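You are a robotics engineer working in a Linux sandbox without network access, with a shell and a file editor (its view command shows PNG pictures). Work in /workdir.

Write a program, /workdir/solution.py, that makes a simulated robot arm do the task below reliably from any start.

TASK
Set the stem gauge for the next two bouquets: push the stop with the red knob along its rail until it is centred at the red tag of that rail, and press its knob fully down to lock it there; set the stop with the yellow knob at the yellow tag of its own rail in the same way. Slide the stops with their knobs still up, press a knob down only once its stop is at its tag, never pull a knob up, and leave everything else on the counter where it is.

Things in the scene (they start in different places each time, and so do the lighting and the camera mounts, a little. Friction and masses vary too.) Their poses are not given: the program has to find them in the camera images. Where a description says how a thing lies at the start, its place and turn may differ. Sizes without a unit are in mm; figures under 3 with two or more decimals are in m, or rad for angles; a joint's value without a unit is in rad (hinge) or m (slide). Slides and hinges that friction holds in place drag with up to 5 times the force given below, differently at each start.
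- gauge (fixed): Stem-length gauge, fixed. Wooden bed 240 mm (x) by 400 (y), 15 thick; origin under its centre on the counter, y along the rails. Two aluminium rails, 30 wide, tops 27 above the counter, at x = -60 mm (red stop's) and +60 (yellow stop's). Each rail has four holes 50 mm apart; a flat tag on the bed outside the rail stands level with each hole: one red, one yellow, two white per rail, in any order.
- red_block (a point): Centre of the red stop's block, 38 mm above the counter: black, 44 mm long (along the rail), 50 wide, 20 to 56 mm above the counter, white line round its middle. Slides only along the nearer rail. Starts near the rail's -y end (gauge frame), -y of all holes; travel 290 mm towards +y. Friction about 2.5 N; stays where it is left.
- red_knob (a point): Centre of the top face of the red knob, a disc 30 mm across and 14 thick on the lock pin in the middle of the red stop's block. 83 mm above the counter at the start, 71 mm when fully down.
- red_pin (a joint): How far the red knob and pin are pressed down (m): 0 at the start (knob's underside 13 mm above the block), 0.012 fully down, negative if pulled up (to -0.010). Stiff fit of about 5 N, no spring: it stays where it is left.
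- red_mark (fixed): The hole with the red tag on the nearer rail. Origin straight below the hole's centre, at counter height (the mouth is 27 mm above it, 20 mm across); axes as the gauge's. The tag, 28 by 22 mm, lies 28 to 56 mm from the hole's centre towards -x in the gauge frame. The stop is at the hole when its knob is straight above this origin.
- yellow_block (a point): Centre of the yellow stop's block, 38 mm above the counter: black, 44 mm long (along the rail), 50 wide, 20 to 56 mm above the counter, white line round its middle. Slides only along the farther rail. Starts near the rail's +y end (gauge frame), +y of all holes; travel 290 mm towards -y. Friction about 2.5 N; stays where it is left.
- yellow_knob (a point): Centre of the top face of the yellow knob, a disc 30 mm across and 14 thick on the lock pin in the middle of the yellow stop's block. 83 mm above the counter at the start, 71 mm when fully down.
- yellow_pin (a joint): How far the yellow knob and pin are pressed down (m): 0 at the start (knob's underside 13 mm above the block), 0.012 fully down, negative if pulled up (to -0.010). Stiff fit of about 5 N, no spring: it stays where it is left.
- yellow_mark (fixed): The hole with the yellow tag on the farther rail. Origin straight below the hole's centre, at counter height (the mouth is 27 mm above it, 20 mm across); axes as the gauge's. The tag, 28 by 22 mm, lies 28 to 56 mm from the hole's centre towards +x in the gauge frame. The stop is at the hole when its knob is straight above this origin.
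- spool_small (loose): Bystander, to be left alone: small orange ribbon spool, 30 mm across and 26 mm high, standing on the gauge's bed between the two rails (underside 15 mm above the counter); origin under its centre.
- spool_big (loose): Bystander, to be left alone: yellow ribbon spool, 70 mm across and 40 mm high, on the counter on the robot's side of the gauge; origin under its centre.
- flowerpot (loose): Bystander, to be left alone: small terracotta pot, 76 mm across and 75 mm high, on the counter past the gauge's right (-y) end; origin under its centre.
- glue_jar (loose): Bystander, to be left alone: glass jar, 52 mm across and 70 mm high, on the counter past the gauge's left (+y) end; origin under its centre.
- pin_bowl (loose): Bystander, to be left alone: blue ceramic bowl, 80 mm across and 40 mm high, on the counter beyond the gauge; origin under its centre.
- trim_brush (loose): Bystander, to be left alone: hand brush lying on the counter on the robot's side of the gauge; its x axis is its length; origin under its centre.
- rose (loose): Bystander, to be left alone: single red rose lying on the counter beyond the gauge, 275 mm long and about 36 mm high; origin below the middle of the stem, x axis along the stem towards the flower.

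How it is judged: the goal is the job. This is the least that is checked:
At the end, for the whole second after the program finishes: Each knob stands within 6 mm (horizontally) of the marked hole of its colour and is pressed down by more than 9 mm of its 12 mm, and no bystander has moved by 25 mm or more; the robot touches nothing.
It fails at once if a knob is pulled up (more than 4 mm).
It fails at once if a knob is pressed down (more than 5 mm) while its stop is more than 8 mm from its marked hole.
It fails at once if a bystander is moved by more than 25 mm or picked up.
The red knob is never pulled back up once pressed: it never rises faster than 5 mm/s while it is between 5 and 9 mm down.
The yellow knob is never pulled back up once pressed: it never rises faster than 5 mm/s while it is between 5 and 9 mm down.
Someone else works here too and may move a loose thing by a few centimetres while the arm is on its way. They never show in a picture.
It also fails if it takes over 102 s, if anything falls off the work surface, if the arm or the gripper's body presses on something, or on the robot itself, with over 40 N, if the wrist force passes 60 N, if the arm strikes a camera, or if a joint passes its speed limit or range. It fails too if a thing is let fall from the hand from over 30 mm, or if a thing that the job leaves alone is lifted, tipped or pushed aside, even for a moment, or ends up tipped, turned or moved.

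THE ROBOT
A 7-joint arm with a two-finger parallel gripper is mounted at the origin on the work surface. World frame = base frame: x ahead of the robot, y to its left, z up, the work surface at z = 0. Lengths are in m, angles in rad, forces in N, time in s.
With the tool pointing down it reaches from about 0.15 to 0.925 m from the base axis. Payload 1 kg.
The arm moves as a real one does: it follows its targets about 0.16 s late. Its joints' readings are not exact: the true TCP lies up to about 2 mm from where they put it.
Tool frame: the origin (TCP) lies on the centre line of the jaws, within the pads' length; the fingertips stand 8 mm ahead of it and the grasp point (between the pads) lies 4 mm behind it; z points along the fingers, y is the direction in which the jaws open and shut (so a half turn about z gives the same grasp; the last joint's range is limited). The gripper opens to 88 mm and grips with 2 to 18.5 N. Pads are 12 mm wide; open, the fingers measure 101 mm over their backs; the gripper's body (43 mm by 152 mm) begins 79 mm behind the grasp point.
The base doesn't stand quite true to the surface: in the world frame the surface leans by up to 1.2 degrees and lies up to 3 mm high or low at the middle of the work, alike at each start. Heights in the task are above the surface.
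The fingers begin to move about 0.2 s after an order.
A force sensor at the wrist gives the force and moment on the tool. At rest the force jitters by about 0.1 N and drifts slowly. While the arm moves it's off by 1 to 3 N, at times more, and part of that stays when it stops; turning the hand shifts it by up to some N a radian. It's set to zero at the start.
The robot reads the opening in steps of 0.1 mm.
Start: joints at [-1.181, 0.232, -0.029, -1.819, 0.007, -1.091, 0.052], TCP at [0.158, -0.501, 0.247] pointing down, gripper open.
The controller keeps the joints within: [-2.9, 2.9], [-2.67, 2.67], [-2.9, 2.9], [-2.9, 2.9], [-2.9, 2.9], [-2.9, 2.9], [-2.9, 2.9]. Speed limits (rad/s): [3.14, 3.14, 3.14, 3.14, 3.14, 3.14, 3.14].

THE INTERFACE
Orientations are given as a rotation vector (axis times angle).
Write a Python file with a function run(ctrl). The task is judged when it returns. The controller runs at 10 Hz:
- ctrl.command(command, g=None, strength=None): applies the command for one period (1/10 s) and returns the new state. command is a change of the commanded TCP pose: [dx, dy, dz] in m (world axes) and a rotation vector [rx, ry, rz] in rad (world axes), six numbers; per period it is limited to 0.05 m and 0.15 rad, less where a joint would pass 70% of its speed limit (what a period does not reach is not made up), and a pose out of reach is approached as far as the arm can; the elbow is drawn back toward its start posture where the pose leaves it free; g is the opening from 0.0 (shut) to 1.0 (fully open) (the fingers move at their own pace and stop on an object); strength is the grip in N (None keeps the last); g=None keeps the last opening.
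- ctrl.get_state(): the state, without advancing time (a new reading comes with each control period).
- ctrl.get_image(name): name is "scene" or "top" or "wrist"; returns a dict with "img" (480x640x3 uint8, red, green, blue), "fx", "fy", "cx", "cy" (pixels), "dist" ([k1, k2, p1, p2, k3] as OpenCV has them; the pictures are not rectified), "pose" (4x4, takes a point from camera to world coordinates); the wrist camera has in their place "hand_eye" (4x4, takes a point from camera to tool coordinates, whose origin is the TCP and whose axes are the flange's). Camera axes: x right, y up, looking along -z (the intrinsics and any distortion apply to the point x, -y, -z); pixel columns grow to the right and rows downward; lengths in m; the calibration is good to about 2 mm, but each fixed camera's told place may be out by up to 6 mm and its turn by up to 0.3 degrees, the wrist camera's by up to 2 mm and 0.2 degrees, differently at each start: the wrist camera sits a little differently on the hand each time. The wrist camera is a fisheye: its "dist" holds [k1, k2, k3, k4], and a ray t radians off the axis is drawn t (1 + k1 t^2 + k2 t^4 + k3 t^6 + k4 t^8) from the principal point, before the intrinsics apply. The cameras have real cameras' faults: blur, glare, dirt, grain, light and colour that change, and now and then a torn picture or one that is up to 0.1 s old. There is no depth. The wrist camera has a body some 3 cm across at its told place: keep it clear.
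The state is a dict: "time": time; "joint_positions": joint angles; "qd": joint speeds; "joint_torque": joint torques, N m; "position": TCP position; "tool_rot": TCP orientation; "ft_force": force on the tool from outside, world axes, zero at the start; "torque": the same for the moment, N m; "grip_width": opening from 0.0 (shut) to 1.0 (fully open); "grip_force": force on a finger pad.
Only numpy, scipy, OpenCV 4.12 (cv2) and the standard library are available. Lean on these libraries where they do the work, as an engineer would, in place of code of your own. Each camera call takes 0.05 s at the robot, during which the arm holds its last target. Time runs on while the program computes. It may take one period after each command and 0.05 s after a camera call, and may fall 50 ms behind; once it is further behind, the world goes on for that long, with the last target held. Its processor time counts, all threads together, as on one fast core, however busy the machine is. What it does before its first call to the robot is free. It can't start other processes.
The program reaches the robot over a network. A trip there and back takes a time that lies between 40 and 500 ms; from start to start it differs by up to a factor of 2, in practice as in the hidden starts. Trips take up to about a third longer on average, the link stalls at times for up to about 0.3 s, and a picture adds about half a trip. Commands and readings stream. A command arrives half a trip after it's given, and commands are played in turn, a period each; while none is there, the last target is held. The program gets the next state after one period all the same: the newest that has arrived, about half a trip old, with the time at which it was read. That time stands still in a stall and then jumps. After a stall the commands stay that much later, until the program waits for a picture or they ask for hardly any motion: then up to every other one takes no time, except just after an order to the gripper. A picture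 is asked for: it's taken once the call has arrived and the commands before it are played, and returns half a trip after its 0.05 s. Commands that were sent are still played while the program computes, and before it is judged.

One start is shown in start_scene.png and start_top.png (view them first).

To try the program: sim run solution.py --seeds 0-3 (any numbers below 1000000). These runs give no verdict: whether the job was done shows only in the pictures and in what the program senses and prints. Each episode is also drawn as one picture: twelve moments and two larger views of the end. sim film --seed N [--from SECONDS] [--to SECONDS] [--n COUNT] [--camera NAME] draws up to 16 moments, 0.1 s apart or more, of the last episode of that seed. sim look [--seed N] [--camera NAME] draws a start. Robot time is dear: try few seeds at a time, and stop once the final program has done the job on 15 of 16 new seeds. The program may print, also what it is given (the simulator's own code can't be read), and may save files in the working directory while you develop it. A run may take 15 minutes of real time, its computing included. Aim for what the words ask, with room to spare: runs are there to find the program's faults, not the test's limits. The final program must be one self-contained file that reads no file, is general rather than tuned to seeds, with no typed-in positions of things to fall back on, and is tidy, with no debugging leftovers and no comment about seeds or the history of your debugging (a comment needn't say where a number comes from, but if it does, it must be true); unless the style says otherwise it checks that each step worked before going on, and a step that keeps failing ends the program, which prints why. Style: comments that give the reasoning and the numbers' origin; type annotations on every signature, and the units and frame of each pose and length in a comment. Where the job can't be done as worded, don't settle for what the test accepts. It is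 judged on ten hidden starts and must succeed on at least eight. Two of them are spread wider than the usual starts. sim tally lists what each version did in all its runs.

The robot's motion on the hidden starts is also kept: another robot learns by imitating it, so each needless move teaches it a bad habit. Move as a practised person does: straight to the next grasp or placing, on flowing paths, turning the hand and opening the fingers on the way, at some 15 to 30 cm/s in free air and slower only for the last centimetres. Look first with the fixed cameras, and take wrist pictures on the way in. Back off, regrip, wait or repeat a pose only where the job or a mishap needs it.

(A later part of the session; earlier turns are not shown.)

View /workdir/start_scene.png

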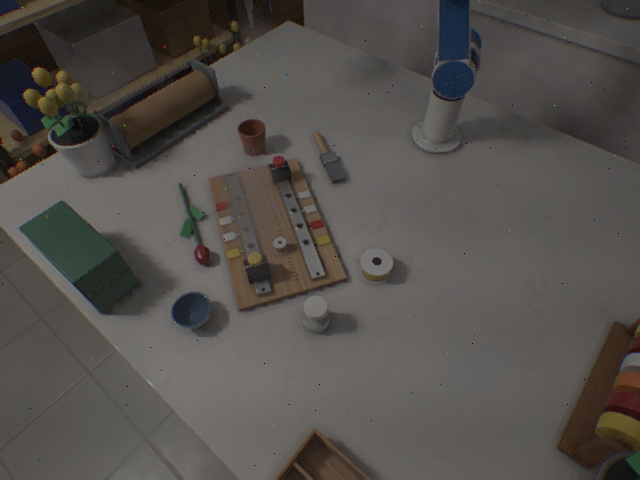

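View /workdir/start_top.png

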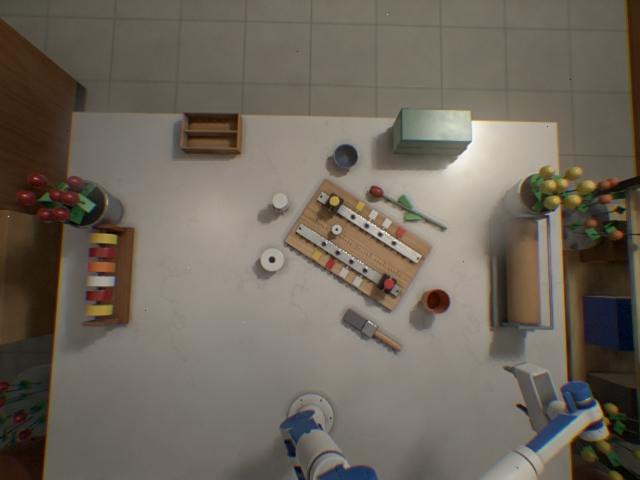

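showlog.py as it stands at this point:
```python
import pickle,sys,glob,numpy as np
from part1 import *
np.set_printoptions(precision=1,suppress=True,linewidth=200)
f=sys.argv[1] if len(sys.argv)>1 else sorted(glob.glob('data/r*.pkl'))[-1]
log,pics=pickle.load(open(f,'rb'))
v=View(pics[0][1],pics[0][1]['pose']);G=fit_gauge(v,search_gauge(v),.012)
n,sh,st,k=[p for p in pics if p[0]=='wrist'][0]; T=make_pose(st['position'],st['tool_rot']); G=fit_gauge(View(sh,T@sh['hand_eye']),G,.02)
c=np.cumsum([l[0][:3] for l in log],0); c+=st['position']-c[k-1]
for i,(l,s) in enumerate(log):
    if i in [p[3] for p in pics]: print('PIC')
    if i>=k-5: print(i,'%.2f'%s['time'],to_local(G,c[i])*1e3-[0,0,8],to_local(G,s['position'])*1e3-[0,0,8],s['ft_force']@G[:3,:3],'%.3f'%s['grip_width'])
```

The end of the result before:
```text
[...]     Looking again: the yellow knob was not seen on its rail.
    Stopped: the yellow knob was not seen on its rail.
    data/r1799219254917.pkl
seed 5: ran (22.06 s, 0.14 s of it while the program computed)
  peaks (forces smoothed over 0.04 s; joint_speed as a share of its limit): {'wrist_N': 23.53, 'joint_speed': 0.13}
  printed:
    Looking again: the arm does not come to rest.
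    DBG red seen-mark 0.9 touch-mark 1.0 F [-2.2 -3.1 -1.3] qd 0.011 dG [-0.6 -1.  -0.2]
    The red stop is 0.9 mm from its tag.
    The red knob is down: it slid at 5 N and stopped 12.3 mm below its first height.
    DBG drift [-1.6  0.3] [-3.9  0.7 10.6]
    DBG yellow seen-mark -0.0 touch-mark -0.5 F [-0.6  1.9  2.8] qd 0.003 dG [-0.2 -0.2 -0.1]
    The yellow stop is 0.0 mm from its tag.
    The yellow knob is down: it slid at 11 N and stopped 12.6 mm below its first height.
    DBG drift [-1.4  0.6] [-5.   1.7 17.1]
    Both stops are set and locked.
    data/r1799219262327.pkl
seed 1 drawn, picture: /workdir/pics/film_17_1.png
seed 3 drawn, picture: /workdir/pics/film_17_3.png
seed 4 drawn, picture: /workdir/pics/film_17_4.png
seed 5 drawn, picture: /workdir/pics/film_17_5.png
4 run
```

```bash
cd /workdir; cat > wp.py <<'E'
import pickle,sys,cv2,numpy as np
ims=[p[1]['img'] for f in sys.argv[1:] for p in pickle.load(open(f,'rb'))[1] if p[0]=='wrist']
ims=[i[60:380,110:530] for i in ims]
while len(ims)%4: ims.append(ims[0]*0)
cv2.imwrite('m.png',np.vstack([np.hstack(ims[i:i+4]) for i in range(0,len(ims),4)])[...,::-1])
E
python3 wp.py data/r1799219254917.pkl data/r1799219258293.pkl data/r1799219262327.pkl data/r1799219265202.pkl; python3 showlog.py data/r1799219262327.pkl
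```

View /workdir/m.png

```text
PIC
23 2.90 [ -64.  -148.1  125.3] [-111.8 -160.4  136.2] [ 0.6 -1.3 -0.4] 0.005
24 3.01 [ -61.2 -147.3  124.7] [ -89.9 -154.5  131.3] [-0.1 -2.   0. ] 0.005
25 3.09 [ -61.2 -147.3  124.7] [ -77.4 -151.1  128.3] [-0.8 -0.6 -0. ] 0.005
26 3.20 [ -61.2 -147.3  124.7] [ -65.9 -147.1  125.9] [ 0.3 -1.6  1.3] 0.005
27 3.31 [ -61.2 -147.3  124.7] [ -61.8 -146.5  124.9] [-0.7 -0.6  0.6] 0.005
PIC
28 3.68 [ -61.2 -147.3  124.7] [ -61.1 -147.2  124.6] [-0.6 -0.6 -0.2] 0.005
29 3.79 [ -61.2 -147.3  124.7] [ -60.9 -147.1  124.5] [-0.5 -1.  -0.3] 0.005
30 3.90 [ -61.2 -147.3  124.7] [ -60.8 -147.   124.5] [-0.7 -0.7 -0.5] 0.005
PIC
31 4.28 [ -61.2 -147.3  124.7] [ -60.6 -147.   124.4] [-0.4 -0.8  0.1] 0.005
32 4.37 [ -61.2 -147.3  124.7] [ -60.6 -147.   124.4] [-0.6 -0.8 -0.2] 0.005
33 4.46 [ -61.2 -147.3  124.7] [ -60.6 -147.   124.4] [-0.7 -0.5 -0. ] 0.005
PIC
34 4.88 [ -61.2 -147.3  124.7] [ -60.6 -147.1  124.4] [-0.7 -0.5 -0.2] 0.005
35 4.97 [ -61.2 -147.3  124.7] [ -60.6 -147.   124.4] [-0.8 -0.7 -0.3] 0.005
36 5.08 [ -61.2 -147.3  124.7] [ -60.6 -147.   124.4] [-0.6 -0.6 -0.1] 0.005
PIC
37 5.47 [ -61.2 -147.3  124.7] [ -60.6 -147.1  124.4] [-0.6 -0.9 -0. ] 0.005
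38 5.56 [ -61.2 -147.3  124.7] [ -60.6 -147.   124.4] [-0.3 -0.9  0.1] 0.005
39 5.65 [ -61.2 -147.3  124.7] [ -60.6 -147.   124.4] [-0.7 -0.7 -0.4] 0.005
PIC
40 6.01 [ -61.2 -147.3  124.7] [ -60.7 -147.1  124.4] [-0.3 -0.9 -0.1] 0.005
41 6.13 [ -61.2 -147.3  124.7] [ -60.6 -147.   124.4] [-0.4 -1.   0.1] 0.005
42 6.22 [ -61.2 -147.3  124.7] [ -60.6 -147.   124.4] [-0.5 -1.  -0.1] 0.005
PIC
43 6.60 [ -61.2 -147.3  124.7] [ -60.7 -147.1  124.4] [-0.4 -0.8 -0.2] 0.005
44 6.70 [ -61.2 -147.3  124.7] [ -60.6 -147.   124.4] [-0.2 -0.8 -0. ] 0.005
45 6.82 [ -61.2 -147.3  124.7] [ -60.6 -147.   124.4] [-0.4 -0.8  0.1] 0.005
PIC
46 7.19 [ -61.2 -147.3  121.7] [ -60.6 -147.1  124.4] [-0.2 -0.9  0.1] 0.005
47 7.29 [ -61.1 -147.2  112.8] [ -60.6 -147.   124.4] [-0.3 -0.9  0. ] 0.005
48 7.38 [ -61.  -147.    98.7] [ -60.4 -147.2  124. ] [-0.2 -1.   0.2] 0.005
49 7.49 [ -60.8 -146.9   83.8] [ -59.4 -148.   120.7] [ 0.7 -0.8  0.3] 0.005
50 7.58 [ -60.7 -146.7   68.9] [ -59.2 -147.9  112.9] [-0.8 -1.6  0.2] 0.005
51 7.67 [ -60.5 -146.6   55.1] [ -59.7 -147.4  100.9] [-0.8 -0.4 -0.4] 0.005
52 7.79 [ -60.5 -146.5   46.7] [ -60.  -146.7   83.7] [-0.3 -0.6  1. ] 0.005
53 7.88 [ -60.4 -144.5   41.8] [ -60.1 -146.4   71.9] [-0.6 -1.8  0. ] 0.005
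54 7.98 [ -60.4 -139.4   40.2] [ -60.1 -146.2   58.2] [-0.2 -0.5 -0.4] 0.005
55 8.06 [ -60.4 -134.9   40.2] [ -60.2 -146.    50.9] [ 0.5 -0.4  0. ] 0.005
56 8.19 [ -60.4 -129.8   40.2] [ -60.2 -143.7   43.1] [-0.  -1.  -0.3] 0.005
57 8.28 [ -60.4 -119.8   40.2] [ -60.  -140.    40.9] [-0.4 -0.7 -0.2] 0.005
58 8.38 [ -60.4 -105.2   40.2] [ -60.1 -135.6   39.3] [-0.2 -1.3 -0.9] 0.005
59 8.49 [-60.4 -90.3  40.2] [ -60.2 -131.2   39.3] [ 1.  -4.  -2.9] 0.005
60 8.58 [-60.4 -75.4  40.2] [ -60.3 -122.4   39.5] [ 2.  -3.6 -2.5] 0.005
61 8.66 [-60.4 -60.5  40.2] [ -60.4 -112.2   39.5] [ 0.9 -4.2 -3.1] 0.005
62 8.79 [-60.4 -45.6  40.2] [-60.5 -92.1  39.6] [ 1.4 -4.5 -2.5] 0.005
63 8.88 [-60.4 -30.7  40.2] [-60.5 -78.3  39.7] [-0.4 -3.6 -2. ] 0.005
64 8.98 [-60.4 -15.8  40.2] [-60.6 -63.3  39.7] [-1.7 -4.2 -2.3] 0.005
65 9.07 [-60.4  -2.9  40.2] [-60.6 -49.6  39.7] [-1.5 -4.5 -2.1] 0.005
66 9.19 [-60.4   4.2  40.2] [-60.6 -32.3  39.7] [-1.9 -4.2 -2.2] 0.005
67 9.28 [-60.4   8.7  40.2] [-60.6 -18.9  39.8] [-2.7 -3.9 -2.4] 0.005
68 9.28 [-60.4  11.5  40.2] [-60.6 -18.9  39.8] [-2.7 -3.9 -2.4] 0.005
69 9.48 [-60.4  11.5  40.2] [-60.3   2.4  39.9] [-3.2 -3.3 -1.4] 0.005
70 9.59 [-60.4  11.5  40.2] [-60.    7.4  40. ] [-3.1 -3.5 -0.3] 0.005
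71 9.68 [-60.4  11.5  40.2] [-60.    9.8  40. ] [-2.7 -3.5 -0.1] 0.005
PIC
72 10.17 [-60.8   9.4  42. ] [-60.   11.8  40.1] [-1.9 -3.2 -1.6] 0.005
73 10.26 [-61.2   7.4  47.3] [-60.   11.8  40.1] [-1.7 -3.3 -1.9] 0.005
74 10.38 [-61.2   7.4  56.5] [-60.   11.8  40.2] [-1.  -2.9 -1.9] 0.005
75 10.47 [-61.3   7.4  70.4] [-59.4  11.8  42.4] [-0.2 -0.4 -0.3] 0.005
76 10.57 [-61.3   7.4  83.6] [-59.   11.2  47.9] [-0.7 -0.4  0.2] 0.005
77 10.67 [-61.3   7.8  92.1] [-59.6  10.   57.5] [-0.1  0.2 -0.6] 0.005
78 10.76 [-61.4  11.1  99. ] [-59.9   9.   69. ] [ 0.8  0.  -0.5] 0.005
79 10.87 [-61.4  17.9 102.4] [-59.9   8.1  82.2] [-0.5 -0.8 -0.5] 0.005
80 10.97 [-61.4  26.1 102.8] [-60.5   8.   91.3] [-0.1 -0.5  0.6] 0.005
81 11.07 [-61.4  33.8 102.7] [-60.9  11.3  97.6] [ 0.3 -0.4  0.4] 0.005
82 11.16 [-61.4  39.  100.1] [-59.7  16.8 101.5] [ 0.5 -0.8  0.1] 0.005
83 11.26 [-61.4  40.9  94.5] [-59.8  24.8 102.6] [-0.6  0.2 -0.2] 0.005
84 11.37 [-61.4  40.9  87.6] [-60.5  32.8 102. ] [-0.5 -0.4 -0.4] 0.005
85 11.47 [-61.4  40.9  84.8] [-60.4  38.2  99.8] [-1.1 -0.   0.6] 0.005
86 11.57 [-63.2  41.6  82.8] [-60.3  40.2  95.7] [ 0.  -0.7 -0.1] 0.005
87 11.67 [-63.2  41.6  80.8] [-60.8  40.9  89.7] [ 0.  -0.3  0.6] 0.005
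88 11.77 [-63.2  41.6  78.8] [-61.4  41.1  85.6] [-1.  -0.6 -0.1] 0.005
89 11.87 [-63.2  41.6  76.8] [-62.3  41.4  83. ] [-0.7 -1.1  0.4] 0.005
90 11.95 [-63.2  41.6  74.8] [-62.4  41.5  81.9] [-2.3  0.2  4.9] 0.005
91 12.07 [-63.2  41.6  72.8] [-62.4  41.4  79.7] [-1.9  0.7  4.9] 0.005
92 12.18 [-63.2  41.6  70.8] [-62.4  41.4  77.7] [-1.9 -0.3  5.6] 0.005
93 12.27 [-63.2  41.6  69.1] [-62.4  41.4  75.9] [-1.5  0.4  5.8] 0.005
94 12.37 [-63.3  41.6  68.5] [-62.4  41.4  73.9] [-2.  -0.2  5.5] 0.005
95 12.47 [-63.3  41.6  67.9] [-62.4  41.4  71.9] [-1.5  0.2  5.1] 0.005
96 12.57 [-63.3  41.6  67.3] [-62.4  41.4  70.4] [-2.   0.   5.1] 0.005
97 12.67 [-63.3  41.6  66.7] [-62.4  41.4  70.3] [-3.9  0.7 10.6] 0.005
98 12.77 [-63.3  41.6  69.6] [-62.4  41.4  70.2] [-4.8  1.3 14.2] 0.005
99 12.87 [-63.3  41.6  78.5] [-62.4  41.3  70.2] [-5.4  2.  16.7] 0.005
100 12.95 [-63.4  41.6  92.3] [-62.4  41.2  70.2] [-5.1  1.9 15.9] 0.005
101 13.07 [-63.2  41.9 103.2] [-62.9  41.5  70.6] [-0.3 -0.8  0. ] 0.005
102 13.17 [-61.2  44.2 112.9] [-65.   42.4  75.4] [-0.8  0.4 -1.7] 0.005
103 13.27 [-56.4  49.7 119.8] [-63.9  42.1  87.4] [-1.2  0.3 -1.3] 0.005
104 13.37 [-50.   57.1 122.6] [-62.5  42.4  99.7] [-0.3 -0.  -0. ] 0.005
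105 13.47 [-42.8  65.5 122.8] [-60.1  44.8 110.6] [-0.6 -0.5  1.2] 0.005
106 13.57 [-32.   77.9 122.9] [-56.3  48.7 117.2] [-1.5 -0.4  1.5] 0.005
107 13.67 [-17.4  94.7 122.9] [-50.7  54.8 121.3] [-1.3 -1.  -0.4] 0.005
108 13.78 [  0.5 115.2 122.9] [-42.2  64.7 123.4] [-0.9 -1.   0.4] 0.005
109 13.86 [ 17.3 134.5 123. ] [-33.5  74.9 123.4] [-1.1 -1.   0.4] 0.005
110 13.97 [ 30.2 149.4 123. ] [-18.7  91.9 123.2] [ 0.  -1.2  0.7] 0.005
111 14.07 [ 39.3 159.9 123. ] [ -0.9 112.3 123.2] [-1.4 -0.  -0.9] 0.005
112 14.18 [ 46.6 168.2 121.5] [ 15.2 131.  123.2] [-0.6  1.2  0.4] 0.005
113 14.28 [ 53.  175.5 116.3] [ 28.3 146.6 123.1] [ 0.6 -0.7 -0.6] 0.005
114 14.36 [ 57.  180.1 107.1] [ 36.7 156.4 122.8] [ 0.  -1.  -0.1] 0.005
115 14.47 [ 58.4 181.7  96.1] [ 45.9 166.7 120.7] [-0.3 -0.9 -0. ] 0.005
116 14.56 [ 58.5 181.7  83.5] [ 51.1 172.8 116.8] [-0.3 -1.2  1.2] 0.005
117 14.67 [ 58.6 181.7  68.6] [ 55.9 178.3 107.9] [-0.3 -0.5  0.4] 0.005
118 14.78 [ 58.6 181.7  54.9] [ 59.1 181.2  97. ] [-0.2 -0.8  0.2] 0.005
119 14.87 [ 58.7 181.7  46.5] [ 60.2 182.5  85.7] [-0.4 -1.2  0.5] 0.005
120 14.97 [ 58.7 179.8  41.7] [ 59.7 183.   70.2] [ 0.6 -0.8  0.8] 0.005
121 15.07 [ 58.7 174.8  40.1] [ 59.1 182.5  58.2] [-0.3  0.2 -0.2] 0.005
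122 15.16 [ 58.7 170.3  40.1] [ 58.9 181.9  49.4] [-0.6 -0.4  0. ] 0.005
123 15.25 [ 58.7 165.3  40.1] [ 59. 181.  44.] [-1.5 -0.2  0.2] 0.005
124 15.26 [ 58.7 155.4  40.1] [ 59.1 180.9  43.7] [-1.3 -0.1 -0.2] 0.005
125 15.47 [ 58.7 140.9  40.1] [ 59.  172.3  40.2] [-0.9  0.  -0.2] 0.005
126 15.54 [ 58.7 126.   40.1] [ 58.8 169.5  39.9] [-0.9  3.5  1.9] 0.005
127 15.67 [ 58.7 111.2  40.1] [ 58.8 160.7  40. ] [-2.1  1.8  2.4] 0.005
128 15.78 [58.8 96.3 40.1] [ 59.  147.2  39.9] [-1.8  2.4  2.2] 0.005
129 15.86 [58.8 81.5 40.2] [ 59.1 134.8  39.8] [-1.9  1.3  2.7] 0.005
130 15.94 [58.8 66.6 40.2] [ 59.2 121.6  39.8] [-2.8  2.8  2.7] 0.005
131 16.07 [58.8 53.8 40.2] [ 59.3 102.   39.9] [-2.7  2.5  3.1] 0.005
132 16.16 [58.8 46.8 40.2] [59.3 88.2 40. ] [-2.4  1.9  2.7] 0.005
133 16.26 [58.8 42.4 40.2] [59.4 73.4 40. ] [-1.4  2.3  3. ] 0.005
134 16.37 [58.8 39.6 40.2] [59.5 59.2 40. ] [-1.3  2.7  3. ] 0.005
135 16.46 [58.8 39.6 40.2] [59.5 50.6 40. ] [-0.1  1.8  2.6] 0.005
136 16.57 [58.8 39.6 40.2] [59.5 44.3 40. ] [-0.3  2.2  1.7] 0.005
137 16.64 [58.8 39.6 40.2] [59.5 41.7 40.1] [-1.1  2.2  3.2] 0.005
PIC
138 17.07 [58.7 41.5 42.2] [59.5 39.8 40. ] [-0.7  1.9  2.8] 0.005
139 17.18 [58.6 43.3 48.1] [59.5 39.9 40. ] [-0.7  1.9  2.6] 0.005
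140 17.27 [58.5 43.3 57.9] [59.5 39.9 40.1] [0.1 1.7 2.3] 0.005
141 17.38 [58.5 43.3 72.1] [58.6 39.9 40.8] [-0.   0.2 -0.1] 0.005
142 17.48 [58.4 43.3 84.8] [57.  40.  46.4] [-0.7 -1.4 -0.3] 0.005
143 17.58 [58.4 42.8 93. ] [57.1 40.7 56.6] [-1.  -1.2  0.2] 0.005
144 17.68 [58.3 39.3 99.7] [58.  41.2 70. ] [-1.7 -0.7 -1.5] 0.005
145 17.77 [ 58.3  32.4 102.9] [58.6 41.4 81.6] [-0.1  0.1 -1.4] 0.005
146 17.88 [ 58.3  24.2 103.2] [58.8 41.4 90.9] [-0.5 -1.5 -0.6] 0.005
147 17.98 [ 58.3  16.7 103.1] [59.2 39.3 97.9] [-0.1 -0.4 -0.7] 0.005
148 18.07 [ 58.3  11.6 100.4] [ 59.3  34.  101.2] [ 0.2 -1.  -0.1] 0.005
149 18.18 [58.3  9.8 94.9] [ 59.2  25.6 103.6] [-0.2 -0.5  0.9] 0.005
150 18.27 [58.4  9.8 88. ] [ 59.2  18.7 103.6] [-1.  -0.   0.1] 0.005
151 18.35 [58.4  9.8 85.2] [ 58.8  14.4 101.7] [-0.5  0.   0.6] 0.005
152 18.48 [56.5 10.4 83.2] [59.2 10.6 95.8] [ 0.2 -1.8  0.2] 0.005
153 18.57 [56.5 10.4 81.2] [59.7  9.9 90.4] [ 0.2 -0.9 -0.2] 0.005
154 18.68 [56.5 10.4 79.2] [59.  10.1 86.2] [-0.4 -0.4 -0.1] 0.005
155 18.78 [56.5 10.4 77.2] [57.8 10.5 83.5] [-0.1 -0.8 -0.1] 0.005
156 18.87 [56.5 10.4 75.2] [57.6 10.6 82.5] [-2.1  0.3  6.7] 0.005
157 18.98 [56.1 10.6 73.2] [57.7 10.5 82.3] [-5.2  1.7 11.9] 0.005
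158 19.07 [54.2 11.2 71.2] [57.7 10.5 81.1] [-5.6  1.9 11.7] 0.005
159 19.18 [54.1 11.2 69.2] [57.7 10.5 79.2] [-5.4  1.8 11.6] 0.005
160 19.26 [54.2 11.2 67.2] [57.6 10.5 77.6] [-4.5  0.8 11.7] 0.005
161 19.38 [54.2 11.2 65.6] [57.6 10.5 75.7] [-3.3  0.4 11.9] 0.005
162 19.48 [54.2 11.2 65. ] [57.5 10.5 74.1] [-2.8  0.4 11.9] 0.005
163 19.57 [54.2 11.2 64.4] [57.5 10.5 72.4] [-2.8  0.3 11.9] 0.005
164 19.66 [54.2 11.2 63.8] [57.5 10.5 70.9] [-2.6  0.6 11.8] 0.005
165 19.78 [54.2 11.2 63.2] [57.6 10.5 70.4] [-3.8  0.9 15.4] 0.005
166 19.88 [52.9 11.7 62.5] [57.6 10.5 70.3] [-5.1  1.8 17.1] 0.005
167 19.98 [52.8 11.7 65.2] [57.6 10.5 70.3] [-6.1  1.8 18.9] 0.005
168 20.07 [52.8 11.7 73. ] [57.6 10.2 70.3] [-7.1  1.7 21.8] 0.005
169 20.15 [52.8 11.7 85.9] [57.6  9.9 70.2] [-6.6  1.7 23.1] 0.005
170 20.28 [52.7 11.7 99.9] [57.4 10.  70.4] [-0.7 -1.2  6.9] 0.005
171 20.38 [ 52.6  11.7 112.7] [54.  11.2 71.5] [-0.3 -0.8 -0.5] 0.005
172 20.48 [ 52.6  11.7 120.6] [51.2 12.1 79.6] [-0.6  0.5  0.2] 0.005
173 20.56 [ 52.6  11.7 123.2] [51.7 12.  91.2] [-0.5 -0.7  1.2] 0.005
```

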